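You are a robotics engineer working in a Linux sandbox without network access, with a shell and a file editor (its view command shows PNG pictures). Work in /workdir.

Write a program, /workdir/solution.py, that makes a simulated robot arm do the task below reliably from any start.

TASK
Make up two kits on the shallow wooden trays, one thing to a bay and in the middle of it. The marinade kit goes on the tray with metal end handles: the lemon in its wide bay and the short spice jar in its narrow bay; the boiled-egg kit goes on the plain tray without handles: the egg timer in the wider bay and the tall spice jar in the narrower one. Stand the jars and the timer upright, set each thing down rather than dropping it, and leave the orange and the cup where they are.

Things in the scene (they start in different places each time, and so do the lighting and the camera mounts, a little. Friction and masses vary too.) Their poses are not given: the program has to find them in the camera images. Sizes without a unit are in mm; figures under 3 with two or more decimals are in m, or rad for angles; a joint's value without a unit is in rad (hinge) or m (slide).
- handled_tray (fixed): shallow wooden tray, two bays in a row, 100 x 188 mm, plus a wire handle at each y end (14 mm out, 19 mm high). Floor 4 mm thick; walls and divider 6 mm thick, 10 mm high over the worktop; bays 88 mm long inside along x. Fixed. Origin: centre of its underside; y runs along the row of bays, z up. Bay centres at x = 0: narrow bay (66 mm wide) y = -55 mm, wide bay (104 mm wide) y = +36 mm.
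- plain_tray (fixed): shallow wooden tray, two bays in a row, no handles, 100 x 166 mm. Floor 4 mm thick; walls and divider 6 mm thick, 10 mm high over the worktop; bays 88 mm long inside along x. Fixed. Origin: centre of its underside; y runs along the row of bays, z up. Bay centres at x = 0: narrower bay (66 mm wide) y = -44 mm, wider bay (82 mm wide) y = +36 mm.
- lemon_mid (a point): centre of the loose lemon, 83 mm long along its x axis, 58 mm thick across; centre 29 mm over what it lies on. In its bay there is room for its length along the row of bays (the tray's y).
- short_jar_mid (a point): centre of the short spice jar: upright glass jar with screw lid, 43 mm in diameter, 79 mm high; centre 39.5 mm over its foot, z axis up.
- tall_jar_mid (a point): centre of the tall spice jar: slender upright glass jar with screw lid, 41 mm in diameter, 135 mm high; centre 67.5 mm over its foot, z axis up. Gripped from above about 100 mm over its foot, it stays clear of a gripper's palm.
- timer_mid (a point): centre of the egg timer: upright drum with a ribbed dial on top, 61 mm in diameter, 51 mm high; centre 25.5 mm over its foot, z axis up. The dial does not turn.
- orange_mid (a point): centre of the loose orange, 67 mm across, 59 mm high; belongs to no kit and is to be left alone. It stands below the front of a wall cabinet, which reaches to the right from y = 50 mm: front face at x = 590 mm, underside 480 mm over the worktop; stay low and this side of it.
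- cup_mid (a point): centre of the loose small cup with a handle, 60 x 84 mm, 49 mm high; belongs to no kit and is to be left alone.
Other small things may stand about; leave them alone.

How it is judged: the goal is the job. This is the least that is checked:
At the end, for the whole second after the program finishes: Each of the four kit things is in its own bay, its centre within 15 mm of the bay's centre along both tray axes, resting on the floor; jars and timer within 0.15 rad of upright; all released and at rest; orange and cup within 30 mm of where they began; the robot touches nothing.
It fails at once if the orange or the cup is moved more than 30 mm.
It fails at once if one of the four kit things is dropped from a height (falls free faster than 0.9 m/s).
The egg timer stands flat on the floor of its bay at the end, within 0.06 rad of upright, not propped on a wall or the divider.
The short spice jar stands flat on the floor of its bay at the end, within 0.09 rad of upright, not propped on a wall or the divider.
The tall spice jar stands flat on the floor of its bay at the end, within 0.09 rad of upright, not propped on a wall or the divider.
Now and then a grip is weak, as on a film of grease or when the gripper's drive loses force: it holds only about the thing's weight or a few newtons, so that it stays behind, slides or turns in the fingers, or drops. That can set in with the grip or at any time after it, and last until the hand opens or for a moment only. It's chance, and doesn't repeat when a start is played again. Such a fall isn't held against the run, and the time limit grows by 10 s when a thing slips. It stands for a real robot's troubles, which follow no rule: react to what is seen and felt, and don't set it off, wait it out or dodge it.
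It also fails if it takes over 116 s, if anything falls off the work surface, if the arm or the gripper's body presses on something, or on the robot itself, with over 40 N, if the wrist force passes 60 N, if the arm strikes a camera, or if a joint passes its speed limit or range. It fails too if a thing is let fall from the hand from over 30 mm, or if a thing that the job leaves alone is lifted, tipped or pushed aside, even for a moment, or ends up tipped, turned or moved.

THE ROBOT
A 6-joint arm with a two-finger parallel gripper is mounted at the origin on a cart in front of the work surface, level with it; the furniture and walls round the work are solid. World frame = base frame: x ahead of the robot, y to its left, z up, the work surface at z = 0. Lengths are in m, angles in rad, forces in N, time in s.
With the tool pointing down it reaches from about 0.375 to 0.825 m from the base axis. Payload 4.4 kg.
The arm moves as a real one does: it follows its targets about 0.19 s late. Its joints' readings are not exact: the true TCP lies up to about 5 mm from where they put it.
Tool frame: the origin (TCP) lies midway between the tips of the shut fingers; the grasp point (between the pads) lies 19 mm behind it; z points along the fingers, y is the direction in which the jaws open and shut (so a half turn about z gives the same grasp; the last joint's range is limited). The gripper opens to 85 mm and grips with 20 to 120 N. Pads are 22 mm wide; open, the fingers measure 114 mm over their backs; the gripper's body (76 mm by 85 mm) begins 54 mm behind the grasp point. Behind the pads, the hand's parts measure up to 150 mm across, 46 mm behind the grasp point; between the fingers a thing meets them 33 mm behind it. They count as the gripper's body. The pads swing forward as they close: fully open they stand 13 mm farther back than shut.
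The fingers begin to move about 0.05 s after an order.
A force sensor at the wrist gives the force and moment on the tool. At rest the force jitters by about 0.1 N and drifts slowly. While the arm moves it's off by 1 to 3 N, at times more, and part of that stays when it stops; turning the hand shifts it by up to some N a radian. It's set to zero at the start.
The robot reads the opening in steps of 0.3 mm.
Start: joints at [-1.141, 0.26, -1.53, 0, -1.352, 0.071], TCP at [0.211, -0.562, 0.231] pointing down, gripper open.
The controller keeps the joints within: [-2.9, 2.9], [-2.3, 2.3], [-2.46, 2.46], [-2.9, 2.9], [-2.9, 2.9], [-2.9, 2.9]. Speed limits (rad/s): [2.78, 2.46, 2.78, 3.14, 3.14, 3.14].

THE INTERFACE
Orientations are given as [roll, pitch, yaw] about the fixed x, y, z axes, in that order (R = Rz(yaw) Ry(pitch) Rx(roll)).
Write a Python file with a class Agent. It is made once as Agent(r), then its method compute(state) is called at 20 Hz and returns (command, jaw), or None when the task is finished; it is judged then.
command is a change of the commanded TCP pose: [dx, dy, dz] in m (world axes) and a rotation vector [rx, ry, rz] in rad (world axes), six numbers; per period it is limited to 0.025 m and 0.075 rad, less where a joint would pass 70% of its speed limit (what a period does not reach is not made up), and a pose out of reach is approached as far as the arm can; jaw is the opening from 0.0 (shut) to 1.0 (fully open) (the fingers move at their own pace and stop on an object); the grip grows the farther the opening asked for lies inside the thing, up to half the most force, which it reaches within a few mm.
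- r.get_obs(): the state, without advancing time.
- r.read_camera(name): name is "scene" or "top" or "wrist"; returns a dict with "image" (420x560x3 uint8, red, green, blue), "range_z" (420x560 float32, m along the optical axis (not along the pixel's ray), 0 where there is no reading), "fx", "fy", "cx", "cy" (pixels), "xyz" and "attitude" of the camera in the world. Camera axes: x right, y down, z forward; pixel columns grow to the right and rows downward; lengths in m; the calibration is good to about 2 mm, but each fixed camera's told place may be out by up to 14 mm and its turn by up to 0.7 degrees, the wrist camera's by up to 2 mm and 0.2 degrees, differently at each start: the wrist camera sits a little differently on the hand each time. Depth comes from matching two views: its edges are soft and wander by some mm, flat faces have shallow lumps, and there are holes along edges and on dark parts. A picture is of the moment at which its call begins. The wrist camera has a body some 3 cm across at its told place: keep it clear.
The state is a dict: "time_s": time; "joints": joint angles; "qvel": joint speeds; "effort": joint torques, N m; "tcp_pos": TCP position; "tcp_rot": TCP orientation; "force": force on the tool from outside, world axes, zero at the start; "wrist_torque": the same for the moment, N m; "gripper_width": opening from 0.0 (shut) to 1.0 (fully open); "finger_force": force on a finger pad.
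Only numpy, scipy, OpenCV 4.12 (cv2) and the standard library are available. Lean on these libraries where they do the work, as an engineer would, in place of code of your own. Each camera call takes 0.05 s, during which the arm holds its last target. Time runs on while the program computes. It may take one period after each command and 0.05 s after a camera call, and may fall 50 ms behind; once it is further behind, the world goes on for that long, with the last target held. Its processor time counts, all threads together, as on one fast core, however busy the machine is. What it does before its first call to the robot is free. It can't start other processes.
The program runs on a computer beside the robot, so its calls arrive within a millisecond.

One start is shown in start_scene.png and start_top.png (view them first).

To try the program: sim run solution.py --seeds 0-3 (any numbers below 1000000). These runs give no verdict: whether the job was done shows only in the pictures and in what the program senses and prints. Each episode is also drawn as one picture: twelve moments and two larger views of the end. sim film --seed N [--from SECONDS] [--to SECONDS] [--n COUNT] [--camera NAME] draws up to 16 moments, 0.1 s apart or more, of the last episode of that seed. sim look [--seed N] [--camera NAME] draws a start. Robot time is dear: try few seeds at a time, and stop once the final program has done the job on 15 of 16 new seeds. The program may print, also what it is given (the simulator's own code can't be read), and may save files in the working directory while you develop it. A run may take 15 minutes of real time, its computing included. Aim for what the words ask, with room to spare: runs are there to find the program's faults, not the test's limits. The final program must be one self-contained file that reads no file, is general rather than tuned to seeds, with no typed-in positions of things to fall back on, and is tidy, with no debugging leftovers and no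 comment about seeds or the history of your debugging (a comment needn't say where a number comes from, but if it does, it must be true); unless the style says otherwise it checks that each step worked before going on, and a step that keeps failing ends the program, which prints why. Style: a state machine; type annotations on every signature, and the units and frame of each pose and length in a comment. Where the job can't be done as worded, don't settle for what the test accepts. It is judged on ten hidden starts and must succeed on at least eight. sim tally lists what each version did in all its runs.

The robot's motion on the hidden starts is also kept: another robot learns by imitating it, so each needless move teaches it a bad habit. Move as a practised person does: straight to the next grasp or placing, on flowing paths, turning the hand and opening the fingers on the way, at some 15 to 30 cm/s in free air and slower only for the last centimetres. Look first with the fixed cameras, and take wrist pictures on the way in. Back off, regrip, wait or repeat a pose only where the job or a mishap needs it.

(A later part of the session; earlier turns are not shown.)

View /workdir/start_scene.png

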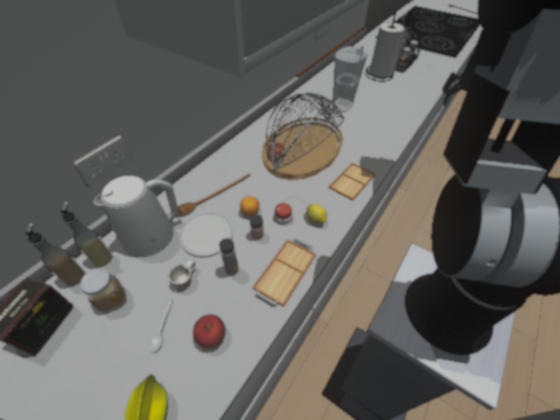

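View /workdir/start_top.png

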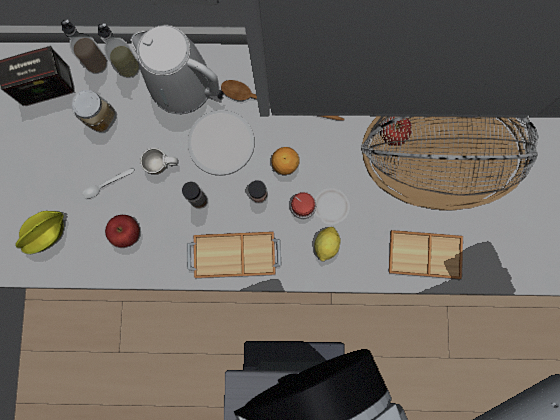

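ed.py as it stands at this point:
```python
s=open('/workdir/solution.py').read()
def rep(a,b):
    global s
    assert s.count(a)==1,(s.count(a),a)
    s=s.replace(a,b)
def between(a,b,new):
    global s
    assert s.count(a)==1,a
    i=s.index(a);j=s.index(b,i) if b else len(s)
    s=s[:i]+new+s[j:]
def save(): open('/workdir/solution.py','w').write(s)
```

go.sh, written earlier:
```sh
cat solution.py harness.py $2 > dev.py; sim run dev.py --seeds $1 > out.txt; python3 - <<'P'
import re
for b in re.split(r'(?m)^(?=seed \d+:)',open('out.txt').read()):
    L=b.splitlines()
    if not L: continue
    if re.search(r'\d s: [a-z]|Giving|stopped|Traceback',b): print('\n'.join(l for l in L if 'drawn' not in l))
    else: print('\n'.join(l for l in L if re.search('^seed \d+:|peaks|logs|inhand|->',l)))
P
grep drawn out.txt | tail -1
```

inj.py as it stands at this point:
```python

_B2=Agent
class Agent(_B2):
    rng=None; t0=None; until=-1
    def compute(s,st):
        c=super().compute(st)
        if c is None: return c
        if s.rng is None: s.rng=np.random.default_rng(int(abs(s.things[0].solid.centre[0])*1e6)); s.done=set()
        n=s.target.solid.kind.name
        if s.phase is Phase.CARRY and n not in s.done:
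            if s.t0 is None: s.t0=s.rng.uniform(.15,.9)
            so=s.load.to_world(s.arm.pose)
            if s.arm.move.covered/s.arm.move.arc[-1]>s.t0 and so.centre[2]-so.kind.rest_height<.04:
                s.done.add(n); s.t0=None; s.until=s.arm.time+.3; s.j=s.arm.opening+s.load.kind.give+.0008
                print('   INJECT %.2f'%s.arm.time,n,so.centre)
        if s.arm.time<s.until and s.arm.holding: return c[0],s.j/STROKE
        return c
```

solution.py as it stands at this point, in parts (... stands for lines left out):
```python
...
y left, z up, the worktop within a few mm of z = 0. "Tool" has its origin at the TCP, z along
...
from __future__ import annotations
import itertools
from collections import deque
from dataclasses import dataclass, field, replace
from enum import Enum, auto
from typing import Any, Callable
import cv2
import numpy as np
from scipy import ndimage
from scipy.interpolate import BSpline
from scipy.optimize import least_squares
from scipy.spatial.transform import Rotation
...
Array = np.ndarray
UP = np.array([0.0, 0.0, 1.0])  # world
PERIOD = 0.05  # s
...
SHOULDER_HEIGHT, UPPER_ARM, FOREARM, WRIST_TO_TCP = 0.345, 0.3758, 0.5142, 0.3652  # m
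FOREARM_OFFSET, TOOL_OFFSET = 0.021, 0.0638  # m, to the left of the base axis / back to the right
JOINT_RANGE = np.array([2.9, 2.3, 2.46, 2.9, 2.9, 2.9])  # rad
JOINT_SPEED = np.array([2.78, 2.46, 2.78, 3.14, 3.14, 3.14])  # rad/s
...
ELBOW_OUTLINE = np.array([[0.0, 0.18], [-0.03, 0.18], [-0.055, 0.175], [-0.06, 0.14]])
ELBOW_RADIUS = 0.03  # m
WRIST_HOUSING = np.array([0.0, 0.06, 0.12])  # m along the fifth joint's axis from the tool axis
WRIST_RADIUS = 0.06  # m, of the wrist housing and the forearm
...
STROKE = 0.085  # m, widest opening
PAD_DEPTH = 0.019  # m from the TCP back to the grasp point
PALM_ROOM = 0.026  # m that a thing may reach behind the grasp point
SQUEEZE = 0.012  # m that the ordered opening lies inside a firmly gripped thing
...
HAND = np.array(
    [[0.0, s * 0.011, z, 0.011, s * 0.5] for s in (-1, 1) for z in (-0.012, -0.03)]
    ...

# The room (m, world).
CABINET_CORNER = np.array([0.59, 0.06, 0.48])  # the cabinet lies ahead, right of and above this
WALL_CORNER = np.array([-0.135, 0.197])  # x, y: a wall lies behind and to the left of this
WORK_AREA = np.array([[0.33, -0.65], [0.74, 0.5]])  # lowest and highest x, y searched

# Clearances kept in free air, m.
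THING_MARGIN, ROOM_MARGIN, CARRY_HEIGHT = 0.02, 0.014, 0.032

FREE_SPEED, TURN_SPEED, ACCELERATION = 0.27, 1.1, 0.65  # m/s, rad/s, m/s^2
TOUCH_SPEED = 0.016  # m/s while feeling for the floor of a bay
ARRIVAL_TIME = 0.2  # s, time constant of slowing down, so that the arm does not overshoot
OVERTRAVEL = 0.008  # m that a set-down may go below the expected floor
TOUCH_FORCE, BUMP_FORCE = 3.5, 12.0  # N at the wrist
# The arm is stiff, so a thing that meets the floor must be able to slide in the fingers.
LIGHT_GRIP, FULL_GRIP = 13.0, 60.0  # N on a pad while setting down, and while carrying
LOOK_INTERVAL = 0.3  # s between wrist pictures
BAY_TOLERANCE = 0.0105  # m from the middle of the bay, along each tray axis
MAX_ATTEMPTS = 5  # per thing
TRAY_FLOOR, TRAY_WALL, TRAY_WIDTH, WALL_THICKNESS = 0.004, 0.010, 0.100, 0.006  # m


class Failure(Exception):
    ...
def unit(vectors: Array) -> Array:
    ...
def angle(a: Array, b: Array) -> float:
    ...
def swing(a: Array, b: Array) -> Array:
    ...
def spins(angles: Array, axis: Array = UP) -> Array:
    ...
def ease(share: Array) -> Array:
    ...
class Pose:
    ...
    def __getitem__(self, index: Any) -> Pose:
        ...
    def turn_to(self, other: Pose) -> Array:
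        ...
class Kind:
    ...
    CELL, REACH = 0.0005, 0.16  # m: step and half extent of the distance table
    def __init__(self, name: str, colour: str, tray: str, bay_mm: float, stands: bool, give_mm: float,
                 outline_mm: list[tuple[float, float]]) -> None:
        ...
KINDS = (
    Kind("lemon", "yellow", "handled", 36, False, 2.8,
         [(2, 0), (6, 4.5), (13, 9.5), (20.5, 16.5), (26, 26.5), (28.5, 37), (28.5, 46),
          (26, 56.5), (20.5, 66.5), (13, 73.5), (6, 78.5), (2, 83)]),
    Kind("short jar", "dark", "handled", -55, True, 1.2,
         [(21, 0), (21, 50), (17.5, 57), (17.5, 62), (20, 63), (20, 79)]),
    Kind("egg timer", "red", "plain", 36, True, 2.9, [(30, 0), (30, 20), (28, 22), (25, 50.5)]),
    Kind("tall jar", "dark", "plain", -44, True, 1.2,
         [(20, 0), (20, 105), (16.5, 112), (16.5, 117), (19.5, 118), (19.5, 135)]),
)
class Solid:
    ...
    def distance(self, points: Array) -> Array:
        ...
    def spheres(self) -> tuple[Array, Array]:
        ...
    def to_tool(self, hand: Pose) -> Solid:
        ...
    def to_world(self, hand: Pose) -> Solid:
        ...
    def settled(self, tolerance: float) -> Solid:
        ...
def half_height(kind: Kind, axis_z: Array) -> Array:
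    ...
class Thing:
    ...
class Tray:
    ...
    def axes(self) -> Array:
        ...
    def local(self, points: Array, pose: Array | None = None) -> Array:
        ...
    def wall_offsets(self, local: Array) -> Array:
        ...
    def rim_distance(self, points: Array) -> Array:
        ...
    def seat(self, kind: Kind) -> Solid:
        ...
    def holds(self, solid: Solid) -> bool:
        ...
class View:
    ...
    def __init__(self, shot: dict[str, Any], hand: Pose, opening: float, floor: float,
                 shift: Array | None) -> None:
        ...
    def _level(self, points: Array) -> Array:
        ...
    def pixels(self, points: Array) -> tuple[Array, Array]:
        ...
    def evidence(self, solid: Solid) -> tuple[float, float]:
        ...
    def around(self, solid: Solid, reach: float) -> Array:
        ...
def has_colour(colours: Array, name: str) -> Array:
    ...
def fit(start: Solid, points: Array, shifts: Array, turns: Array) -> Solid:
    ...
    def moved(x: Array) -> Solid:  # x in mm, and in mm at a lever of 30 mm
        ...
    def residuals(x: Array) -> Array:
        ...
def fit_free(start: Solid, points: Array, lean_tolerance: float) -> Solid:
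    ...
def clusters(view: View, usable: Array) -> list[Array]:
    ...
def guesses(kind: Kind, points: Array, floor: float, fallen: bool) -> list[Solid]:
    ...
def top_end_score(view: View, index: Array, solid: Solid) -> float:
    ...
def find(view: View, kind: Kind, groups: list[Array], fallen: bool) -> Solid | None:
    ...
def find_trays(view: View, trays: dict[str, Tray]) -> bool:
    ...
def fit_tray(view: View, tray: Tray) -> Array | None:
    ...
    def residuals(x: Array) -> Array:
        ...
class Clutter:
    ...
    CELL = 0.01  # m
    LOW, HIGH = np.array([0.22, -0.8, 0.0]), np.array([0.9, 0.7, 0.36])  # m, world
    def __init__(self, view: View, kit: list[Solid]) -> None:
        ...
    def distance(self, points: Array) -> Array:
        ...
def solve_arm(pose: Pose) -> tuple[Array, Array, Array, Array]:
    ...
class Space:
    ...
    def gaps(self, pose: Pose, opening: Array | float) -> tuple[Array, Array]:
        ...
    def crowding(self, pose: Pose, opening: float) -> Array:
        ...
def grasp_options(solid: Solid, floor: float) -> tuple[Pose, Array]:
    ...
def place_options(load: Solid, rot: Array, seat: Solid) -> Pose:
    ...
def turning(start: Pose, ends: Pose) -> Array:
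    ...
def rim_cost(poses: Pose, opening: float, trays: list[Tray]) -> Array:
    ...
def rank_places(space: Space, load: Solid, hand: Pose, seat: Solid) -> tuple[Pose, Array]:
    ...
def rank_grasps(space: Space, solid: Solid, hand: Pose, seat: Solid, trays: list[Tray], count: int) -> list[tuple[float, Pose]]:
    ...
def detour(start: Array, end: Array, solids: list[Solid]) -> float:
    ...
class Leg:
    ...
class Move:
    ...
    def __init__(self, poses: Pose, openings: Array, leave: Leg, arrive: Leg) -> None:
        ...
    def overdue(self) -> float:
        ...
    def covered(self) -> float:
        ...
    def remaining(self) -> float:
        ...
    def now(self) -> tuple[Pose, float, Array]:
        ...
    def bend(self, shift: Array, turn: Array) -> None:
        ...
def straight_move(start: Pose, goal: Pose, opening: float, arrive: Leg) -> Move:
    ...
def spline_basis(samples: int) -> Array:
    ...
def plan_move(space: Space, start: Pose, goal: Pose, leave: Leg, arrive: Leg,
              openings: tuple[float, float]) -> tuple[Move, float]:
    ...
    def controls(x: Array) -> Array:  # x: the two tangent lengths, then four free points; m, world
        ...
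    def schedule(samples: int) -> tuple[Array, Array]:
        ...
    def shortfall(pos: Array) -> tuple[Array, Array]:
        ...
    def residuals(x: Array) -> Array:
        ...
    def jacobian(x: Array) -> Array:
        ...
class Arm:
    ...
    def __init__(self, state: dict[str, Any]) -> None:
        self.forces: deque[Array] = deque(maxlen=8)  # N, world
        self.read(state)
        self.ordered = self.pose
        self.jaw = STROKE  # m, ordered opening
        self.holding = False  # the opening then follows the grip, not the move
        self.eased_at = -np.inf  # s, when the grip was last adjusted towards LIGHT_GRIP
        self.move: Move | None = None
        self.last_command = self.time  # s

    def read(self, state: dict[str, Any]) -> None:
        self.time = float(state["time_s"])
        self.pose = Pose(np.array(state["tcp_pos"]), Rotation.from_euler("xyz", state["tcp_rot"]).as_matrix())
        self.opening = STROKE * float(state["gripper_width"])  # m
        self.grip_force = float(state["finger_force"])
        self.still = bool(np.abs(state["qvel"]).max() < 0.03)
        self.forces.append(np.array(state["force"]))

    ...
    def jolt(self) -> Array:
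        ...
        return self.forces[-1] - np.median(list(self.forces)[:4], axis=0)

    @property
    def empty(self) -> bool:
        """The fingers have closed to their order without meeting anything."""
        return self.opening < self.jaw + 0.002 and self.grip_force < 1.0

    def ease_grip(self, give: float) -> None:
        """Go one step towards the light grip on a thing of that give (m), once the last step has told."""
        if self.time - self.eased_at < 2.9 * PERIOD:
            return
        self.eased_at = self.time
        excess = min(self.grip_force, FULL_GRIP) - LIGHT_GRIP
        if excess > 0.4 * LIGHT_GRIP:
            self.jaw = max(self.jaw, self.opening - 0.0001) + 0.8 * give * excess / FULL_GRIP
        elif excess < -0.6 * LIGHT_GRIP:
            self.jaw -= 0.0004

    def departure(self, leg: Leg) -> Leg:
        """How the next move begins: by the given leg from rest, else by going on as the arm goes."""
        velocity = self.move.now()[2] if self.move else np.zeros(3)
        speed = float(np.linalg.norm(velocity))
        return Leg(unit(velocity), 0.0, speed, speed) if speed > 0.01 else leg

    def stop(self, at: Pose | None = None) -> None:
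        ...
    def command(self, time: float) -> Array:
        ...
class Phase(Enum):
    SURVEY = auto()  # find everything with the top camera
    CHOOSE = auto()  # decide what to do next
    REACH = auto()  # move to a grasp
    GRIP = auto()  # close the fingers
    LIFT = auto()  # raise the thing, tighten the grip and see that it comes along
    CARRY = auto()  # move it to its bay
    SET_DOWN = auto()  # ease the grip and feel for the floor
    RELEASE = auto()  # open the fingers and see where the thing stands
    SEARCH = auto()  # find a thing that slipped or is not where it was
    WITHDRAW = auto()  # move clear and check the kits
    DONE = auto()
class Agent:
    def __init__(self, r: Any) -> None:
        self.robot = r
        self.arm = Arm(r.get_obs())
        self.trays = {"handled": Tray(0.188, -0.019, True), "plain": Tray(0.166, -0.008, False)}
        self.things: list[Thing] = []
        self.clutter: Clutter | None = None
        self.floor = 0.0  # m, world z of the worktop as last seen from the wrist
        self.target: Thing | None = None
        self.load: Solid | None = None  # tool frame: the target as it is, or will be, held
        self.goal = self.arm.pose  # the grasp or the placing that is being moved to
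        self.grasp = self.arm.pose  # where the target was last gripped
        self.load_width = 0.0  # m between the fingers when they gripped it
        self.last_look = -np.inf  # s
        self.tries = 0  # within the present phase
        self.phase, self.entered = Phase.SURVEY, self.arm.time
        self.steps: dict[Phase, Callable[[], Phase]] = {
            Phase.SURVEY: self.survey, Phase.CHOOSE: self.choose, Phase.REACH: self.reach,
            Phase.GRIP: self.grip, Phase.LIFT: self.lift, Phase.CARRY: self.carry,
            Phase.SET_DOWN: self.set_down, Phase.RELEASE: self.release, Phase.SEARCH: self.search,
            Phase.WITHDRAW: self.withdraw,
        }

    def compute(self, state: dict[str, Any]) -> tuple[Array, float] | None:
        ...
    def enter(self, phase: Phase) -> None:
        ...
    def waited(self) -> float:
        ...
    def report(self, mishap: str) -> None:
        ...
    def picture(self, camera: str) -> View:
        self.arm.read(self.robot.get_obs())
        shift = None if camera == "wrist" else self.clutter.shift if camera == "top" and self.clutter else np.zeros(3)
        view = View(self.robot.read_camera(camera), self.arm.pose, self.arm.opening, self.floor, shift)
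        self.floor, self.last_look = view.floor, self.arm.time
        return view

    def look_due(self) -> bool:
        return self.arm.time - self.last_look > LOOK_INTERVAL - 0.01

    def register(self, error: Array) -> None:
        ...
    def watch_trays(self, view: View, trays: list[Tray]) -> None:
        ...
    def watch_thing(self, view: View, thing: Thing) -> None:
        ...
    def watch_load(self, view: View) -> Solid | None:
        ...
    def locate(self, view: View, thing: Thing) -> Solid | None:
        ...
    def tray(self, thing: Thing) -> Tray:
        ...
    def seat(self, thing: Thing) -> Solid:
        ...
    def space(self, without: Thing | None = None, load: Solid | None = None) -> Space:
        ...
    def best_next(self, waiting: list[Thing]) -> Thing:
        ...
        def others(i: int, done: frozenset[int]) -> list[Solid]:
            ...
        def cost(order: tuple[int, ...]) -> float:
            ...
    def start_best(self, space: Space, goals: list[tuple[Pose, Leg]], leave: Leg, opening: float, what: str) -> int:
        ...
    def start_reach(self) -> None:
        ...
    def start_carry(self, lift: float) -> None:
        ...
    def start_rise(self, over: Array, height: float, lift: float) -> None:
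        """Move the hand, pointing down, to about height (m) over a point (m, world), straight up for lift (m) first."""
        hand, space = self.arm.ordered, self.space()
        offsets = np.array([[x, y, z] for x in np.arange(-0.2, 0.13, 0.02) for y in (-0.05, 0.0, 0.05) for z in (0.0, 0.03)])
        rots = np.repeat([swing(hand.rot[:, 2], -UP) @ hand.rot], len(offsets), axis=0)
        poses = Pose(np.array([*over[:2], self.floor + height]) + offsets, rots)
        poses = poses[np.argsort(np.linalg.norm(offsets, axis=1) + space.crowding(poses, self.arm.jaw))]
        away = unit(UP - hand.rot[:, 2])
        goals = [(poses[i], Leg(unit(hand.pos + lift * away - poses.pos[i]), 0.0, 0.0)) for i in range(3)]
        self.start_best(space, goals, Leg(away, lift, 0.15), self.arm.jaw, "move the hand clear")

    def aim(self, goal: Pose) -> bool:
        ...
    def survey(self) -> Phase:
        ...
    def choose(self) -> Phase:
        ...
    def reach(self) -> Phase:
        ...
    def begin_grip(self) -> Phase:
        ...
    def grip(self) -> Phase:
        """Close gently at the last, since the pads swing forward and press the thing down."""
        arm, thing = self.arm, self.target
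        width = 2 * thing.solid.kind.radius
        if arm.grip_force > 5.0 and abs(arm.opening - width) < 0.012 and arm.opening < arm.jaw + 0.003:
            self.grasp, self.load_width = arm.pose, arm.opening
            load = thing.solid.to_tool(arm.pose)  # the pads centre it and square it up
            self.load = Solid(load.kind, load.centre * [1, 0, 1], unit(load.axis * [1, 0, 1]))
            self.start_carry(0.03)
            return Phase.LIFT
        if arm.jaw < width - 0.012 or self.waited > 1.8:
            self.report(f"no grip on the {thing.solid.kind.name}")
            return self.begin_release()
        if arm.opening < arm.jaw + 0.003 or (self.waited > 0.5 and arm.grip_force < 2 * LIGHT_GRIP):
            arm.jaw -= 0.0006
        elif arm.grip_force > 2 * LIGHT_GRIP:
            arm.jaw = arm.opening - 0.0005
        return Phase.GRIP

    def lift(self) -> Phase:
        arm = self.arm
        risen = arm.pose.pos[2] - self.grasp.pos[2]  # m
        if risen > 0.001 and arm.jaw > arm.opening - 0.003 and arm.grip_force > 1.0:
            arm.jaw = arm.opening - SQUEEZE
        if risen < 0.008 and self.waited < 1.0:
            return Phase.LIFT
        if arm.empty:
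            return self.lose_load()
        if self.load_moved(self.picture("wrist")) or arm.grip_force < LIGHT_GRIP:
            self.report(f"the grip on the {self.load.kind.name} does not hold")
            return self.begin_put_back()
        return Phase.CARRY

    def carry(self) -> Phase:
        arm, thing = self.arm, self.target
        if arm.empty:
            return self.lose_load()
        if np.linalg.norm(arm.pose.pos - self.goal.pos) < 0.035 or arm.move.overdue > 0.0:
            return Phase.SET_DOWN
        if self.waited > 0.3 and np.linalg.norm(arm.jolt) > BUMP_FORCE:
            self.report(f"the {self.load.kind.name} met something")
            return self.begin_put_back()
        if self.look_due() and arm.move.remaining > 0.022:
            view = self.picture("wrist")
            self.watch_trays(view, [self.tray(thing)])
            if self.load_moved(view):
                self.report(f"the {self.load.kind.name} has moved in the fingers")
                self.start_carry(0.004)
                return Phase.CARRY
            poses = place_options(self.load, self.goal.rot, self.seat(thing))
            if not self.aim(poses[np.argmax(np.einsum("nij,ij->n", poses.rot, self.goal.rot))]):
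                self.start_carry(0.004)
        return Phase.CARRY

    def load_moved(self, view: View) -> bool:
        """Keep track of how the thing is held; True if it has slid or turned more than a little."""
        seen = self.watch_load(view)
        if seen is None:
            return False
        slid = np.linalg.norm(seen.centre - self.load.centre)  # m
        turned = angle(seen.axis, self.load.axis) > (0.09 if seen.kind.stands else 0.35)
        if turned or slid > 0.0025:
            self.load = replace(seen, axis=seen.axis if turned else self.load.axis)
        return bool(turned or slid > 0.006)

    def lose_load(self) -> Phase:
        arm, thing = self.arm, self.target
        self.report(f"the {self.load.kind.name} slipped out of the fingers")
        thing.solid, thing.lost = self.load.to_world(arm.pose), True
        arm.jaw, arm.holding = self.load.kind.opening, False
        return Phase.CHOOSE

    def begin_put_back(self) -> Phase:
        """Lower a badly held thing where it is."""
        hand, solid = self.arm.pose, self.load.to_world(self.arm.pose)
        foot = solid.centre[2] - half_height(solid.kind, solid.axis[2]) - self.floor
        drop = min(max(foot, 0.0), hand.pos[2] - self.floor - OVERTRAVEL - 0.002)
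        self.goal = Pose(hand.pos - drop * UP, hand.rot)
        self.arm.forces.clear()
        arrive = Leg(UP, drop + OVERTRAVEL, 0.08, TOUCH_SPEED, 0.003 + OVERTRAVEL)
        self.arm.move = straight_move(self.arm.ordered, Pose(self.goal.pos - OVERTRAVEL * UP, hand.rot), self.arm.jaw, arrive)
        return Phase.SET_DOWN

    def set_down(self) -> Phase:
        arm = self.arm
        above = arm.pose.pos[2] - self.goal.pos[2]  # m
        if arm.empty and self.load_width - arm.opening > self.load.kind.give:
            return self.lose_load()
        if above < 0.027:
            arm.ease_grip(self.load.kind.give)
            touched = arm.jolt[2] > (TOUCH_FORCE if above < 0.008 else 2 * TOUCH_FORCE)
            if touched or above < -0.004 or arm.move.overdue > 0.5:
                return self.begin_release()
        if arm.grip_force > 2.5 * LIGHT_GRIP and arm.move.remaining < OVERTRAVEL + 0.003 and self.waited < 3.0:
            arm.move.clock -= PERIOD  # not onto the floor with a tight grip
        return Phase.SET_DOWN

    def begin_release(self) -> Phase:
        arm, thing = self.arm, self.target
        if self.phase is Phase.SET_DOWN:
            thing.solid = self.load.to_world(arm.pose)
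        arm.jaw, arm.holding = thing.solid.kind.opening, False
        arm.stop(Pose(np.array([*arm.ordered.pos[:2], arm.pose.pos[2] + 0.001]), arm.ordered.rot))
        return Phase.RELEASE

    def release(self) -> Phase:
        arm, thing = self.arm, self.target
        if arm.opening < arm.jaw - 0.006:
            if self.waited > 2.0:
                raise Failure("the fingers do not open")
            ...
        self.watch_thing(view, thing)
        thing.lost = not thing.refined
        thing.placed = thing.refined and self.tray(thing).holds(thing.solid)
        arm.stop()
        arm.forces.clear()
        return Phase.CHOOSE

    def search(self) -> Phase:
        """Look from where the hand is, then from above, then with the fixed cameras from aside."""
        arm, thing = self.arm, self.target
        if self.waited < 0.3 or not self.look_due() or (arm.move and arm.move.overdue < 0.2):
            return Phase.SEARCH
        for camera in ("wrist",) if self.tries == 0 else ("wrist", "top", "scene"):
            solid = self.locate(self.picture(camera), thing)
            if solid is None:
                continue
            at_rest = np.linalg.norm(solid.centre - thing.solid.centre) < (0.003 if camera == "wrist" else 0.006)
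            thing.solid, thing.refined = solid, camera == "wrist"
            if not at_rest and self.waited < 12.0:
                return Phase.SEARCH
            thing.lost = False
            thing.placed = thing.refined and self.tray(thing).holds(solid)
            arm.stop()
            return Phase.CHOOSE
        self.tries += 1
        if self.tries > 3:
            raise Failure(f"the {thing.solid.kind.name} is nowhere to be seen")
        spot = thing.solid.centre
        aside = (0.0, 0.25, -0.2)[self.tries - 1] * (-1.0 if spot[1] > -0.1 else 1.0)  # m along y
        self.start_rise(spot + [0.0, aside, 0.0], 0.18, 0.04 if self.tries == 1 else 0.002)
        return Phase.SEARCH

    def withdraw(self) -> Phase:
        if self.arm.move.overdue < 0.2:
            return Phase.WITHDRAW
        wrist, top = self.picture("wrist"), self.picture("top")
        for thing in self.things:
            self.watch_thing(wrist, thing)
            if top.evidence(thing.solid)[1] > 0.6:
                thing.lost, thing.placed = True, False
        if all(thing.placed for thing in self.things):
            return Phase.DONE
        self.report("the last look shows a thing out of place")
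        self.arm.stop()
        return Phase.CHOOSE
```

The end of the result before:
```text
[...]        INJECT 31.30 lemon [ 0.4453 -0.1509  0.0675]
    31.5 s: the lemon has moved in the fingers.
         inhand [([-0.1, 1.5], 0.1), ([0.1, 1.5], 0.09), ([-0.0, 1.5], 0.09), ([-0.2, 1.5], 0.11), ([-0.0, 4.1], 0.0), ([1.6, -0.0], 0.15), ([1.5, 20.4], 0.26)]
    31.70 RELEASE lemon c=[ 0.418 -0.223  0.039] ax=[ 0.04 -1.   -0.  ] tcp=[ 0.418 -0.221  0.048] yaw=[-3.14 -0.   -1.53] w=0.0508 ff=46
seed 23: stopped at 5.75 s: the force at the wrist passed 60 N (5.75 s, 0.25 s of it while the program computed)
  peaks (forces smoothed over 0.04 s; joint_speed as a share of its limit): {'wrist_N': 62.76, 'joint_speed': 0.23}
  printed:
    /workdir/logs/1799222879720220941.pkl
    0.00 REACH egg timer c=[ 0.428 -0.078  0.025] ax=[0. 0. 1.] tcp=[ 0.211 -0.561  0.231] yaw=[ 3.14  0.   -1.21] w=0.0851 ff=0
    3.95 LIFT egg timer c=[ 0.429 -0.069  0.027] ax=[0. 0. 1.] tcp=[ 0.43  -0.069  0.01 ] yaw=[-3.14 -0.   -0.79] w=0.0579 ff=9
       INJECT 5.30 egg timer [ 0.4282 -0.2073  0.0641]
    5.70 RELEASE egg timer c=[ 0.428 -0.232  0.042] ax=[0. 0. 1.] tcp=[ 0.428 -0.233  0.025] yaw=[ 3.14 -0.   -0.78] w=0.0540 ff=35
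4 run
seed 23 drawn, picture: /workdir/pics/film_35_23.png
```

```bash
cd /workdir; python3 - <<'E'
from ed import *
rep("0.02, 0.014, 0.032","0.02, 0.014, 0.04")
rep("LOOK_INTERVAL = 0.3  # s between wrist pictures","LOOK_INTERVAL, WATCH_INTERVAL = 0.3, 0.2  # s between wrist pictures, empty-handed and carrying\nEASING_DISTANCE = 0.075  # m of path before a set-down's end at which the grip is eased")
rep('''        self.grip_force = float(state["finger_force"])
''','''        self.grip_force = float(state["finger_force"])
        if self.grip_force > 0.85 * FULL_GRIP:
            self.firm_opening = self.opening
''')
rep('''        self.still = bool(np.abs(state["qvel"]).max() < 0.03)
''','')
rep('''        self.forces: deque[Array] = deque(maxlen=8)  # N, world
''','''        self.forces: deque[Array] = deque(maxlen=8)  # N, world
        self.firm_opening = STROKE  # m at which the present load was last held with the full grip
''')
between("    def ease_grip(self","    def departure(",'''    def slacken(self, give: float) -> None:
        """Go most of the way from the full to the light grip on a thing of that give (m)."""
        self.jaw, self.eased_at = self.firm_opening + 0.6 * give, self.time

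    def ease_grip(self, give: float) -> None:
        """Go one step towards the light grip on a thing of that give (m), once the last step has told."""
        if self.time - self.eased_at < 2.9 * PERIOD:
            return
        self.eased_at = self.time
        excess = min(self.grip_force, FULL_GRIP) - LIGHT_GRIP
        if excess > 0.4 * LIGHT_GRIP:
            self.jaw = max(self.jaw, self.opening - 0.0001) + 0.8 * give * excess / FULL_GRIP
        elif excess < -0.6 * LIGHT_GRIP and self.jaw > self.opening - 0.0006:
            self.jaw -= 0.0004

''')
rep('''        self.load_width = 0.0  # m between the fingers when they gripped it
''','')
rep("            self.grasp, self.load_width = arm.pose, arm.opening\n","            self.grasp, arm.firm_opening = arm.pose, arm.opening - thing.solid.kind.give\n")
rep('''        self.last_look = -np.inf  # s
''','''        self.last_look = -np.inf  # s
        self.opening_at_look = STROKE  # m
''')
rep("        self.floor, self.last_look = view.floor, self.arm.time\n","        self.floor, self.last_look, self.opening_at_look = view.floor, self.arm.time, self.arm.opening\n")
rep('''        return self.arm.time - self.last_look > LOOK_INTERVAL - 0.01
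''','''        """Whether it is time for a wrist picture; a carried thing that stirs calls for one at once."""
        arm = self.arm
        if self.phase is Phase.CARRY and abs(arm.opening - self.opening_at_look) > 0.0005:
            return True
        return arm.time - self.last_look > (WATCH_INTERVAL if arm.holding else LOOK_INTERVAL) - 0.01
''')
between("    def carry(self)","    def load_moved(",'''    def carry(self) -> Phase:
        arm, thing = self.arm, self.target
        if arm.empty:
            return self.lose_load()
        if self.waited > 0.3 and np.linalg.norm(arm.jolt) > BUMP_FORCE:
            self.report(f"the {self.load.kind.name} met something")
            return self.begin_put_back()
        arriving = arm.move.remaining < EASING_DISTANCE
        if self.look_due() or arriving:
            view = self.picture("wrist")
            self.watch_trays(view, [self.tray(thing)])
            moved = self.load_moved(view)
            if moved:
                self.report(f"the {self.load.kind.name} has moved in the fingers")
            poses = place_options(self.load, self.goal.rot, self.seat(thing))
            if moved or not self.aim(poses[np.argmax(np.einsum("nij,ij->n", poses.rot, self.goal.rot))]):
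                self.start_carry(0.004)
        if arriving:
            arm.slacken(self.load.kind.give)
            return Phase.SET_DOWN
        return Phase.CARRY

''')
rep('''        self.arm.forces.clear()
        arrive''','''        self.arm.forces.clear()
        self.arm.slacken(solid.kind.give)
        arrive''')
between("    def set_down(self)","    def begin_release(",'''    def set_down(self) -> Phase:
        arm, give = self.arm, self.load.kind.give
        above = arm.pose.pos[2] - self.goal.pos[2]  # m
        if above < CARRY_HEIGHT:
            arm.ease_grip(give)
            touched = arm.jolt[2] > (TOUCH_FORCE if above < 0.008 else 2 * TOUCH_FORCE)
            if touched or above < -0.004 or arm.move.overdue > 0.5:
                return self.begin_release()
        if self.look_due() and above > 0.01:
            before = self.load
            if self.load_moved(self.picture("wrist")):
                self.report(f"the {self.load.kind.name} has moved in the fingers")
            shift = self.goal.rot @ (before.centre - self.load.centre)
            arm.move.bend(shift, np.zeros(3))
            self.goal = replace(self.goal, pos=self.goal.pos + shift)
            if arm.empty and self.unseen > 0:
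                return self.lose_load()
        if arm.grip_force > 2.5 * LIGHT_GRIP and arm.move.remaining < OVERTRAVEL + 0.006 and self.waited < 3.0:
            arm.move.clock -= PERIOD  # not onto the floor with a tight grip
        return Phase.SET_DOWN

''')
rep('''        seen = self.watch_load(view)
        if seen is None:
''','''        seen = self.watch_load(view)
        self.load_seen = seen is not None
        if seen is None:
''')
rep("self.unseen > 0","not self.load_seen")
rep('''        self.goal = self.arm.pose  # the grasp''','''        self.load_seen = False  # the last wrist picture showed it in the hand
        self.goal = self.arm.pose  # the grasp''')
between("    def search(self)","    def withdraw(",'''    def search(self) -> Phase:
        """Look from where the hand is, then from above, then with the fixed cameras from aside."""
        arm, thing = self.arm, self.target
        if self.waited < 0.3 or not self.look_due():
            return Phase.SEARCH
        moving = arm.move is not None and arm.move.overdue < 0.2
        for camera in ("wrist",) if moving or self.tries == 0 else ("wrist", "top", "scene"):
            solid = self.locate(self.picture(camera), thing)
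            if solid is None:
                continue
            at_rest = np.linalg.norm(solid.centre - thing.solid.centre) < (0.003 if camera == "wrist" else 0.006)
            thing.solid, thing.refined = solid, camera == "wrist"
            if not at_rest and self.waited < 12.0:
                return Phase.SEARCH
            thing.lost = False
            thing.placed = thing.refined and self.tray(thing).holds(solid)
            return Phase.CHOOSE
        if moving:
            return Phase.SEARCH
        self.tries += 1
        if self.tries > 3:
            raise Failure(f"the {thing.solid.kind.name} is nowhere to be seen")
        spot = thing.solid.centre
        aside = (0.0, 0.25, -0.2)[self.tries - 1] * (-1.0 if spot[1] > -0.1 else 1.0)  # m along y
        self.start_rise(spot + [0.0, aside, 0.0], 0.18, 0.04 if self.tries == 1 else 0.002)
        return Phase.SEARCH

''')
rep("self.start_best(space, goals, Leg(away, lift, 0.15), self.arm.jaw,","self.start_best(space, goals, self.arm.departure(Leg(away, lift, 0.15)), self.arm.jaw,")
# a dropped thing falls about where the hand was a moment ago
rep('''        thing.solid, thing.lost = self.load.to_world(arm.pose), True
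''','''        thing.solid, thing.lost = self.load.to_world(self.last_held), True
''')
rep('''        self.load_seen = seen is not None
        if seen is None:
            return False
''','''        self.load_seen = seen is not None
        if seen is None:
            return False
        self.last_held = self.arm.pose
''')
rep('''        self.grasp = self.arm.pose  # where the target was last gripped
''','''        self.last_held = self.arm.pose  # where the hand was when last known to hold the target
''')
rep("self.grasp, arm.firm_opening","self.last_held, arm.firm_opening")
rep("arm.pose.pos[2] - self.grasp.pos[2]","arm.pose.pos[2] - self.last_held.pos[2]")
save()
E
sed -i 's/kind.rest_height<.04:/kind.rest_height<.047:/; s/uniform(.15,.9)/uniform(.15,.95)/; s/if s.phase is Phase.CARRY and/if s.phase in (Phase.CARRY,Phase.SET_DOWN) and/' inj.py; rm logs/*; sh go.sh 20-23 inj.py 2>/dev/null
```

```text
seed 20: ran (30.59 s, 0.34 s of it while the program computed)
  peaks (forces smoothed over 0.04 s; joint_speed as a share of its limit): {'wrist_N': 20.53, 'joint_speed': 0.34}
  printed:
    /workdir/logs/1799223027764111293.pkl
    0.00 REACH tall jar c=[ 0.427 -0.063  0.068] ax=[0. 0. 1.] tcp=[ 0.211 -0.561  0.231] yaw=[ 3.14  0.   -1.21] w=0.0851 ff=0
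    3.67 LIFT tall jar c=[ 0.429 -0.064  0.07 ] ax=[0. 0. 1.] tcp=[ 0.429 -0.064  0.093] yaw=[-3.14 -0.   -1.05] w=0.0406 ff=14
       INJECT 5.22 tall jar [0.432  0.0994 0.0997]
    5.62 RELEASE tall jar c=[0.426 0.098 0.075] ax=[0. 0. 1.] tcp=[0.426 0.098 0.098] yaw=[ 3.14 -0.   -1.05] w=0.0409 ff=13
    5.87 REACH egg timer c=[0.554 0.22  0.025] ax=[0. 0. 1.] tcp=[0.427 0.099 0.098] yaw=[-3.14 -0.   -1.05] w=0.0684 ff=0
    8.89 LIFT egg timer c=[0.554 0.219 0.027] ax=[0. 0. 1.] tcp=[0.556 0.22  0.013] yaw=[-3.14 -0.   -0.79] w=0.0573 ff=7
       INJECT 10.24 egg timer [0.4291 0.1905 0.0716]
    10.3 s: the egg timer has moved in the fingers.
    10.5 s: the egg timer has moved in the fingers.
    10.64 RELEASE egg timer c=[0.414 0.178 0.025] ax=[-0. -0.  1.] tcp=[0.413 0.178 0.029] yaw=[-3.14 -0.   -0.79] w=0.0600 ff=0
    10.89 REACH short jar c=[0.538 0.09  0.04 ] ax=[0. 0. 1.] tcp=[0.412 0.177 0.025] yaw=[ 3.14 -0.   -0.79] w=0.0830 ff=0
    13.74 LIFT short jar c=[0.533 0.094 0.042] ax=[0. 0. 1.] tcp=[0.534 0.094 0.038] yaw=[-3.14 -0.   -0.79] w=0.0424 ff=13
         inhand [([0.1, 0.3], 0.02), ([-0.1, 6.1], 0.01), ([1.9, 12.6], 0.03), ([0.0, 0.3], 0.01), ([0.1, 0.3], 0.01), ([0.0, 0.3], 0.01), ([0.0, 0.3], 0.01), ([0.1, 0.3], 0.01), ([0.1, 0.3], 0.01), ([0.1, 0.3], 0.02), ([0.1, 0.3], 0.01), ([0.1, 0.2], 0.01), ([0.0, 0.3], 0.01)]
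       INJECT 16.29 short jar [ 0.4178 -0.3417  0.0851]
    16.4 s: the short jar has moved in the fingers.
    16.69 RELEASE short jar c=[ 0.419 -0.354  0.044] ax=[-0.  0.  1.] tcp=[ 0.42  -0.354  0.051] yaw=[ 3.14 -0.   -0.78] w=0.0427 ff=12
    16.94 REACH lemon c=[ 0.519 -0.028  0.028] ax=[1. 0. 0.] tcp=[ 0.42  -0.355  0.05 ] yaw=[-3.14 -0.   -0.78] w=0.0702 ff=0
    20.09 LIFT lemon c=[ 0.52  -0.035  0.033] ax=[ 0.98 -0.19  0.  ] tcp=[ 0.52  -0.035  0.017] yaw=[ 3.14 -0.   -0.19] w=0.0561 ff=9
       INJECT 20.74 lemon [ 0.5213 -0.0353  0.0643]
    21.3 s: the lemon slipped out of the fingers.
    21.34 SEARCH lemon c=[ 0.522 -0.045  0.071] ax=[ 0.97 -0.22  0.01] tcp=[ 0.493 -0.109  0.066] yaw=[-3.14 -0.01 -0.64] w=0.0436 ff=0
    22.54 REACH lemon c=[ 0.526 -0.041  0.032] ax=[-0.33  0.94  0.  ] tcp=[ 0.478 -0.13   0.065] yaw=[-3.14 -0.   -0.82] w=0.0851 ff=0
    24.94 LIFT lemon c=[ 0.521 -0.046  0.033] ax=[-0.96  0.27  0.  ] tcp=[ 0.521 -0.046  0.017] yaw=[ 3.14 -0.   -0.27] w=0.0567 ff=5
         inhand [([0.1, 0.1], 0.01), ([0.5, 10.5], 0.01), ([-0.1, 1.5], 0.1), ([0.3, 1.5], 0.08), ([0.4, 3.1], 0.05), None, None, ([0.6, 1.5], 0.08), ([0.5, 1.5], 0.09), ([0.7, 1.5], 0.07), ([0.6, 1.5], 0.08), ([0.6, 1.5], 0.08), ([0.8, 1.5], 0.07), ([0.8, 1.5], 0.07), ([0.6, 1.5], 0.08)]
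    27.74 RELEASE lemon c=[ 0.42  -0.264  0.037] ax=[-0.  1. -0.] tcp=[ 0.42  -0.265  0.021] yaw=[-3.14 -0.   -1.57] w=0.0561 ff=16
    29.24 DONE lemon c=[ 0.419 -0.265  0.037] ax=[-0.  1.  0.] tcp=[ 0.417 -0.265  0.101] yaw=[ 3.14 -0.   -1.57] w=0.0851 ff=0
         -> lemon err [ 0. -1.  1.] axis [-0.  1.  0.] True False
         -> short jar err [-4. -1. -1.] axis [0. 0. 1.] True False
         -> egg timer err [-1. -1. -2.] axis [0. 0. 1.] True False
         -> tall jar err [-1. -3. -1.] axis [0. 0. 1.] True False
    Both kits are made up after 29.2 s.
seed 21: ran (37.83 s, 0.43 s of it while the program computed)
  peaks (forces smoothed over 0.04 s; joint_speed as a share of its limit): {'wrist_N': 37.68, 'joint_speed': 0.29}
  printed:
    /workdir/logs/1799223027769612691.pkl
    0.00 REACH tall jar c=[ 0.525 -0.015  0.068] ax=[0. 0. 1.] tcp=[ 0.211 -0.561  0.231] yaw=[ 3.14  0.   -1.21] w=0.0851 ff=0
    4.34 LIFT tall jar c=[ 0.523 -0.014  0.07 ] ax=[0. 0. 1.] tcp=[ 0.523 -0.014  0.093] yaw=[-3.14 -0.   -1.05] w=0.0409 ff=5
       INJECT 6.29 tall jar [ 0.4235 -0.2906  0.1097]
    6.4 s: the tall jar has moved in the fingers.
    6.69 RELEASE tall jar c=[ 0.423 -0.308  0.074] ax=[-0.  0.  1.] tcp=[ 0.423 -0.308  0.106] yaw=[-3.14 -0.   -1.05] w=0.0406 ff=9
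    6.94 REACH lemon c=[ 0.435 -0.078  0.028] ax=[0.94 0.34 0.  ] tcp=[ 0.423 -0.309  0.106] yaw=[-3.14 -0.   -1.05] w=0.0681 ff=0
    10.03 LIFT lemon c=[ 0.436 -0.076  0.032] ax=[0.91 0.42 0.  ] tcp=[ 0.437 -0.077  0.017] yaw=[ 3.14 -0.    0.43] w=0.0561 ff=8
       INJECT 10.82 lemon [ 0.4397 -0.0634  0.0718]
    11.0 s: the lemon has moved in the fingers.
    11.3 s: the lemon slipped out of the fingers.
    11.28 SEARCH lemon c=[ 0.442 -0.035  0.051] ax=[0.84 0.54 0.01] tcp=[0.438 0.008 0.068] yaw=[ 3.14 -0.01  0.71] w=0.0448 ff=0
    11.93 REACH lemon c=[ 0.446 -0.039  0.032] ax=[0.87 0.5  0.  ] tcp=[0.434 0.029 0.089] yaw=[ 3.14 -0.    0.73] w=0.0851 ff=0
    13.98 LIFT lemon c=[ 0.445 -0.039  0.032] ax=[0.88 0.48 0.  ] tcp=[ 0.446 -0.039  0.017] yaw=[-3.14 -0.    0.5 ] w=0.0561 ff=10
         inhand [([-0.2, -0.2], 0.01), ([0.2, 8.9], 0.01), ([0.7, 1.2], 0.08), ([0.5, 1.2], 0.09), ([0.3, 1.2], 0.1), ([-0.3, 26.5], 0.06), None, ([-0.3, 1.5], 0.08), ([-0.3, 1.4], 0.07), ([-0.7, 1.4], 0.1), ([0.1, 1.4], 0.04), ([-0.2, 1.5], 0.07), ([-0.5, 1.4], 0.08)]
    16.48 RELEASE lemon c=[0.431 0.182 0.037] ax=[0.13 0.99 0.  ] tcp=[0.432 0.183 0.021] yaw=[ 3.14 -0.    1.44] w=0.0558 ff=17
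    16.73 REACH short jar c=[0.537 0.107 0.04 ] ax=[0. 0. 1.] tcp=[0.431 0.183 0.019] yaw=[ 3.14 -0.    1.45] w=0.0818 ff=0
    18.93 LIFT short jar c=[0.54  0.11  0.042] ax=[0. 0. 1.] tcp=[0.541 0.11  0.038] yaw=[ 3.14 -0.    1.31] w=0.0424 ff=13
       INJECT 19.78 short jar [0.5277 0.1063 0.0849]
    19.9 s: the short jar has moved in the fingers.
         inhand [([-0.6, 0.9], 0.09), ([-0.1, 1.0], 0.06), ([-0.3, 0.9], 0.06), ([-0.2, 0.3], 0.01), ([-0.2, 0.3], 0.01), ([-0.1, 0.3], 0.01), ([0.1, 34.0], 0.01)]
    20.4 s: the short jar slipped out of the fingers.
    20.43 SEARCH short jar c=[0.492 0.1   0.053] ax=[-0.  0.  1.] tcp=[0.417 0.089 0.089] yaw=[ 3.14 -0.01  1.31] w=0.0421 ff=0
    21.03 REACH short jar c=[0.495 0.099 0.042] ax=[0. 0. 1.] tcp=[0.409 0.09  0.104] yaw=[-3.14 -0.    1.31] w=0.0741 ff=0
    23.18 LIFT short jar c=[0.496 0.099 0.042] ax=[0. 0. 1.] tcp=[0.496 0.099 0.038] yaw=[ 3.14 -0.    1.31] w=0.0424 ff=13
         inhand [None, ([-0.1, 0.4], 0.01), ([-0.2, 0.4], 0.01), ([-0.2, 0.4], 0.01)]
    25.18 RELEASE short jar c=[0.42  0.093 0.045] ax=[-0. -0.  1.] tcp=[0.421 0.093 0.041] yaw=[ 3.14 -0.    1.31] w=0.0427 ff=10
    25.43 REACH egg timer c=[0.556 0.218 0.025] ax=[0. 0. 1.] tcp=[0.42  0.093 0.04 ] yaw=[ 3.14 -0.    1.31] w=0.0699 ff=0
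    27.98 LIFT egg timer c=[0.558 0.217 0.027] ax=[0. 0. 1.] tcp=[0.558 0.218 0.012] yaw=[ 3.14 -0.    1.31] w=0.0579 ff=8
       INJECT 30.48 egg timer [ 0.4312 -0.2111  0.0674]
    30.6 s: the egg timer has moved in the fingers.
    31.43 RELEASE egg timer c=[ 0.432 -0.23   0.03 ] ax=[-0.  0.  1.] tcp=[ 0.433 -0.228  0.022] yaw=[ 3.14 -0.    1.31] w=0.0564 ff=3
         -> egg timer err [ 5. 11. -2.] axis [0. 0. 1.] False False
    31.68 REACH egg timer c=[ 0.437 -0.217  0.03 ] ax=[0. 0. 1.] tcp=[ 0.433 -0.228  0.02 ] yaw=[ 3.14 -0.    1.31] w=0.0824 ff=0
    33.23 LIFT egg timer c=[ 0.437 -0.217  0.03 ] ax=[0. 0. 1.] tcp=[ 0.436 -0.22   0.014] yaw=[-3.14  0.12  1.31] w=0.0579 ff=11
         inhand [([-0.6, 0.3], 0.01), ([-1.3, 6.7], 0.01), ([-0.0, 0.7], 0.01), ([-0.0, 0.7], 0.01)]
    34.98 RELEASE egg timer c=[ 0.432 -0.229  0.03 ] ax=[-0. -0.  1.] tcp=[ 0.431 -0.231  0.014] yaw=[3.14 0.12 1.31] w=0.0579 ff=15
    36.48 DONE egg timer c=[ 0.433 -0.229  0.03 ] ax=[0. 0. 1.] tcp=[ 0.43  -0.23   0.092] yaw=[-3.14 -0.    1.31] w=0.0851 ff=0
         -> lemon err [ 2. -3.  0.] axis [0.13 0.99 0.  ] True False
         -> short jar err [ 2. -1. -2.] axis [0. 0. 1.] True False
         -> egg timer err [ 2. -1. -2.] axis [0. 0. 1.] True False
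         -> tall jar err [-1.  2. -1.] axis [0. 0. 1.] True False
    Both kits are made up after 36.5 s.
seed 22: ran (32.27 s, 0.42 s of it while the program computed)
  peaks (forces smoothed over 0.04 s; joint_speed as a share of its limit): {'wrist_N': 31.31, 'joint_speed': 0.55}
  printed:
    /workdir/logs/1799223027906146975.pkl
    0.00 REACH short jar c=[ 0.517 -0.031  0.04 ] ax=[0. 0. 1.] tcp=[ 0.211 -0.561  0.231] yaw=[ 3.14  0.   -1.21] w=0.0851 ff=0
    3.93 LIFT short jar c=[ 0.525 -0.029  0.041] ax=[0. 0. 1.] tcp=[ 0.527 -0.03   0.037] yaw=[-3.14 -0.   -1.05] w=0.0424 ff=13
       INJECT 5.88 short jar [ 0.4262 -0.3038  0.0797]
    6.0 s: the short jar has moved in the fingers.
    6.28 RELEASE short jar c=[ 0.424 -0.317  0.042] ax=[ 0. -0.  1.] tcp=[ 0.424 -0.317  0.049] yaw=[ 3.14 -0.   -1.05] w=0.0427 ff=5
    6.53 REACH egg timer c=[ 0.431 -0.068  0.025] ax=[0. 0. 1.] tcp=[ 0.424 -0.318  0.049] yaw=[ 3.14 -0.   -1.05] w=0.0702 ff=0
    9.26 LIFT egg timer c=[ 0.431 -0.064  0.025] ax=[0. 0. 1.] tcp=[ 0.431 -0.065  0.009] yaw=[ 3.14 -0.   -1.05] w=0.0573 ff=8
         inhand [([-0.1, 0.1], 0.01), ([0.4, 10.2], 0.01), ([-0.2, 0.3], 0.0), ([-0.2, 0.3], 0.0), ([-0.2, 0.3], 0.01), ([-0.2, 0.3], 0.01), ([-0.2, 0.3], 0.0), ([-0.2, 0.3], 0.01)]
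       INJECT 10.91 egg timer [0.4162 0.1524 0.0662]
    11.0 s: the egg timer has moved in the fingers.
    11.51 RELEASE egg timer c=[0.415 0.17  0.028] ax=[0. 0. 1.] tcp=[0.416 0.169 0.02 ] yaw=[ 3.14 -0.   -1.05] w=0.0567 ff=4
    11.76 REACH tall jar c=[0.544 0.206 0.068] ax=[0. 0. 1.] tcp=[0.416 0.169 0.02 ] yaw=[-3.14 -0.   -1.05] w=0.0827 ff=0
    14.28 LIFT tall jar c=[0.542 0.207 0.069] ax=[0. 0. 1.] tcp=[0.544 0.207 0.093] yaw=[-3.14 -0.   -1.05] w=0.0406 ff=13
       INJECT 14.97 tall jar [0.5417 0.2058 0.1024]
    15.4 s: the tall jar slipped out of the fingers.
    15.43 SEARCH tall jar c=[0.535 0.195 0.107] ax=[-0.01 -0.01  1.  ] tcp=[0.487 0.137 0.143] yaw=[-3.14 -0.   -1.05] w=0.0293 ff=0
    16.07 REACH tall jar c=[0.486 0.121 0.03 ] ax=[-0.69 -0.71  0.11] tcp=[0.45  0.104 0.137] yaw=[ 3.14  0.   -1.05] w=0.0720 ff=0
    18.93 LIFT tall jar c=[0.488 0.122 0.03 ] ax=[-0.7  -0.71  0.11] tcp=[0.459 0.095 0.019] yaw=[ 3.14  0.66 -2.35] w=0.0406 ff=15
         inhand [([-0.2, -0.2], 0.01), ([-0.9, 7.0], 0.01), ([-0.3, 0.3], 0.01), ([-0.3, 0.3], 0.01), ([-0.4, 5.2], 0.01), None, ([-0.7, 1.1], 0.01), ([-0.7, 1.1], 0.01), ([-0.6, 1.3], 0.01), ([-0.6, 1.3], 0.01), ([-0.8, 1.1], 0.01), ([-0.6, 1.2], 0.01), ([-0.7, 1.2], 0.01), ([-0.8, 1.1], 0.01), ([-0.7, 1.2], 0.01)]
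    21.93 RELEASE tall jar c=[0.422 0.091 0.073] ax=[0. 0. 1.] tcp=[0.415 0.078 0.111] yaw=[ 3.14 -0.81 -2.08] w=0.0406 ff=16
    22.18 REACH lemon c=[0.534 0.094 0.028] ax=[1.   0.01 0.  ] tcp=[0.415 0.078 0.11 ] yaw=[-3.14 -0.81 -2.08] w=0.0681 ff=0
    25.98 LIFT lemon c=[0.536 0.092 0.032] ax=[1.   0.08 0.  ] tcp=[0.536 0.091 0.016] yaw=[-3.14 -0.    0.08] w=0.0561 ff=8
       INJECT 28.43 lemon [ 0.4275 -0.2131  0.0716]
    28.5 s: the lemon has moved in the fingers.
    29.48 RELEASE lemon c=[ 0.42  -0.227  0.03 ] ax=[ 0.05 -1.    0.  ] tcp=[ 0.42  -0.227  0.023] yaw=[-3.14 -0.   -1.53] w=0.0543 ff=5
    30.93 DONE lemon c=[ 0.417 -0.225  0.035] ax=[-0.2  -0.98  0.  ] tcp=[ 0.418 -0.227  0.098] yaw=[ 3.14 -0.   -1.53] w=0.0851 ff=0
         -> lemon err [-3.  2.  1.] axis [-0.2  -0.98  0.  ] True False
         -> short jar err [-3.  1. -1.] axis [0. 0. 1.] True False
         -> egg timer err [  3. -10.  -2.] axis [0. 0. 1.] True False
         -> tall jar err [-1. -4. -1.] axis [0. 0. 1.] True False
    Both kits are made up after 30.9 s.
seed 23: ran (22.63 s, 0.53 s of it while the program computed)
  peaks (forces smoothed over 0.04 s; joint_speed as a share of its limit): {'wrist_N': 31.05, 'joint_speed': 0.45}
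  printed:
    /workdir/logs/1799223027924376062.pkl
    0.00 REACH egg timer c=[ 0.428 -0.078  0.025] ax=[0. 0. 1.] tcp=[ 0.211 -0.561  0.231] yaw=[ 3.14  0.   -1.21] w=0.0851 ff=0
    3.90 LIFT egg timer c=[ 0.429 -0.069  0.027] ax=[0. 0. 1.] tcp=[ 0.429 -0.069  0.01 ] yaw=[-3.14 -0.   -0.79] w=0.0579 ff=8
       INJECT 5.25 egg timer [ 0.4285 -0.2061  0.0718]
    5.5 s: the egg timer has moved in the fingers.
    5.55 RELEASE egg timer c=[ 0.431 -0.235  0.027] ax=[ 0.09 -0.09  0.99] tcp=[ 0.427 -0.231  0.028] yaw=[ 3.14  0.   -0.79] w=0.0612 ff=0
    5.75 REACH lemon c=[0.551 0.099 0.028] ax=[ 0.88 -0.48  0.  ] tcp=[ 0.428 -0.232  0.024] yaw=[ 3.14  0.   -0.78] w=0.0806 ff=0
    8.96 LIFT lemon c=[0.55  0.1   0.034] ax=[ 0.92 -0.38  0.  ] tcp=[0.551 0.1   0.018] yaw=[ 3.14 -0.   -0.39] w=0.0561 ff=8
         inhand [([-0.4, 0.1], 0.01), ([4.5, 18.5], 0.13), ([0.5, 1.3], 0.05), ([0.3, 1.3], 0.06), ([-0.1, 1.2], 0.07), ([0.5, 1.3], 0.05), ([-0.2, 1.3], 0.11), ([0.2, 1.3], 0.06), ([0.3, 1.3], 0.06)]
       INJECT 10.91 lemon [0.4477 0.1782 0.0745]
    11.0 s: the lemon has moved in the fingers.
    11.81 RELEASE lemon c=[0.427 0.184 0.033] ax=[-0.13 -0.99  0.  ] tcp=[0.427 0.184 0.025] yaw=[ 3.14 -0.   -1.7 ] w=0.0546 ff=6
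    12.06 REACH short jar c=[0.556 0.217 0.04 ] ax=[0. 0. 1.] tcp=[0.427 0.184 0.025] yaw=[-3.14 -0.   -1.7 ] w=0.0809 ff=0
    14.32 LIFT short jar c=[0.555 0.221 0.043] ax=[0. 0. 1.] tcp=[0.556 0.221 0.04 ] yaw=[-3.14 -0.   -1.83] w=0.0424 ff=13
         inhand [([0.4, 0.9], 0.05), ([0.2, 7.4], 0.02), ([-0.2, 0.3], 0.0), ([-0.2, 0.3], 0.0), ([-0.2, 0.3], 0.0), ([-0.3, 0.3], 0.01), ([-0.1, 0.3], 0.01)]
       INJECT 15.82 short jar [0.4315 0.1056 0.0845]
    15.9 s: the short jar has moved in the fingers.
    16.22 RELEASE short jar c=[0.416 0.095 0.045] ax=[0. 0. 1.] tcp=[0.416 0.095 0.052] yaw=[ 3.14 -0.   -1.83] w=0.0427 ff=7
    16.47 REACH tall jar c=[ 0.527 -0.027  0.068] ax=[0. 0. 1.] tcp=[0.415 0.095 0.049] yaw=[ 3.14 -0.   -1.83] w=0.0702 ff=0
    19.17 LIFT tall jar c=[ 0.529 -0.026  0.071] ax=[0. 0. 1.] tcp=[ 0.529 -0.026  0.095] yaw=[-3.14 -0.   -1.83] w=0.0406 ff=14
       INJECT 20.02 tall jar [ 0.5187 -0.0396  0.1132]
    20.2 s: the tall jar has moved in the fingers.
    20.5 s: the tall jar slipped out of the fingers.
    20.47 SEARCH tall jar c=[ 0.494 -0.062  0.085] ax=[-0.  0.  1.] tcp=[ 0.466 -0.119  0.162] yaw=[-3.13 -0.   -1.83] w=0.0293 ff=0
    Giving up at 21.1 s: there is no clear way to the tall jar.
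4 run
seed 23 drawn, picture: /workdir/pics/film_39_23.png
```

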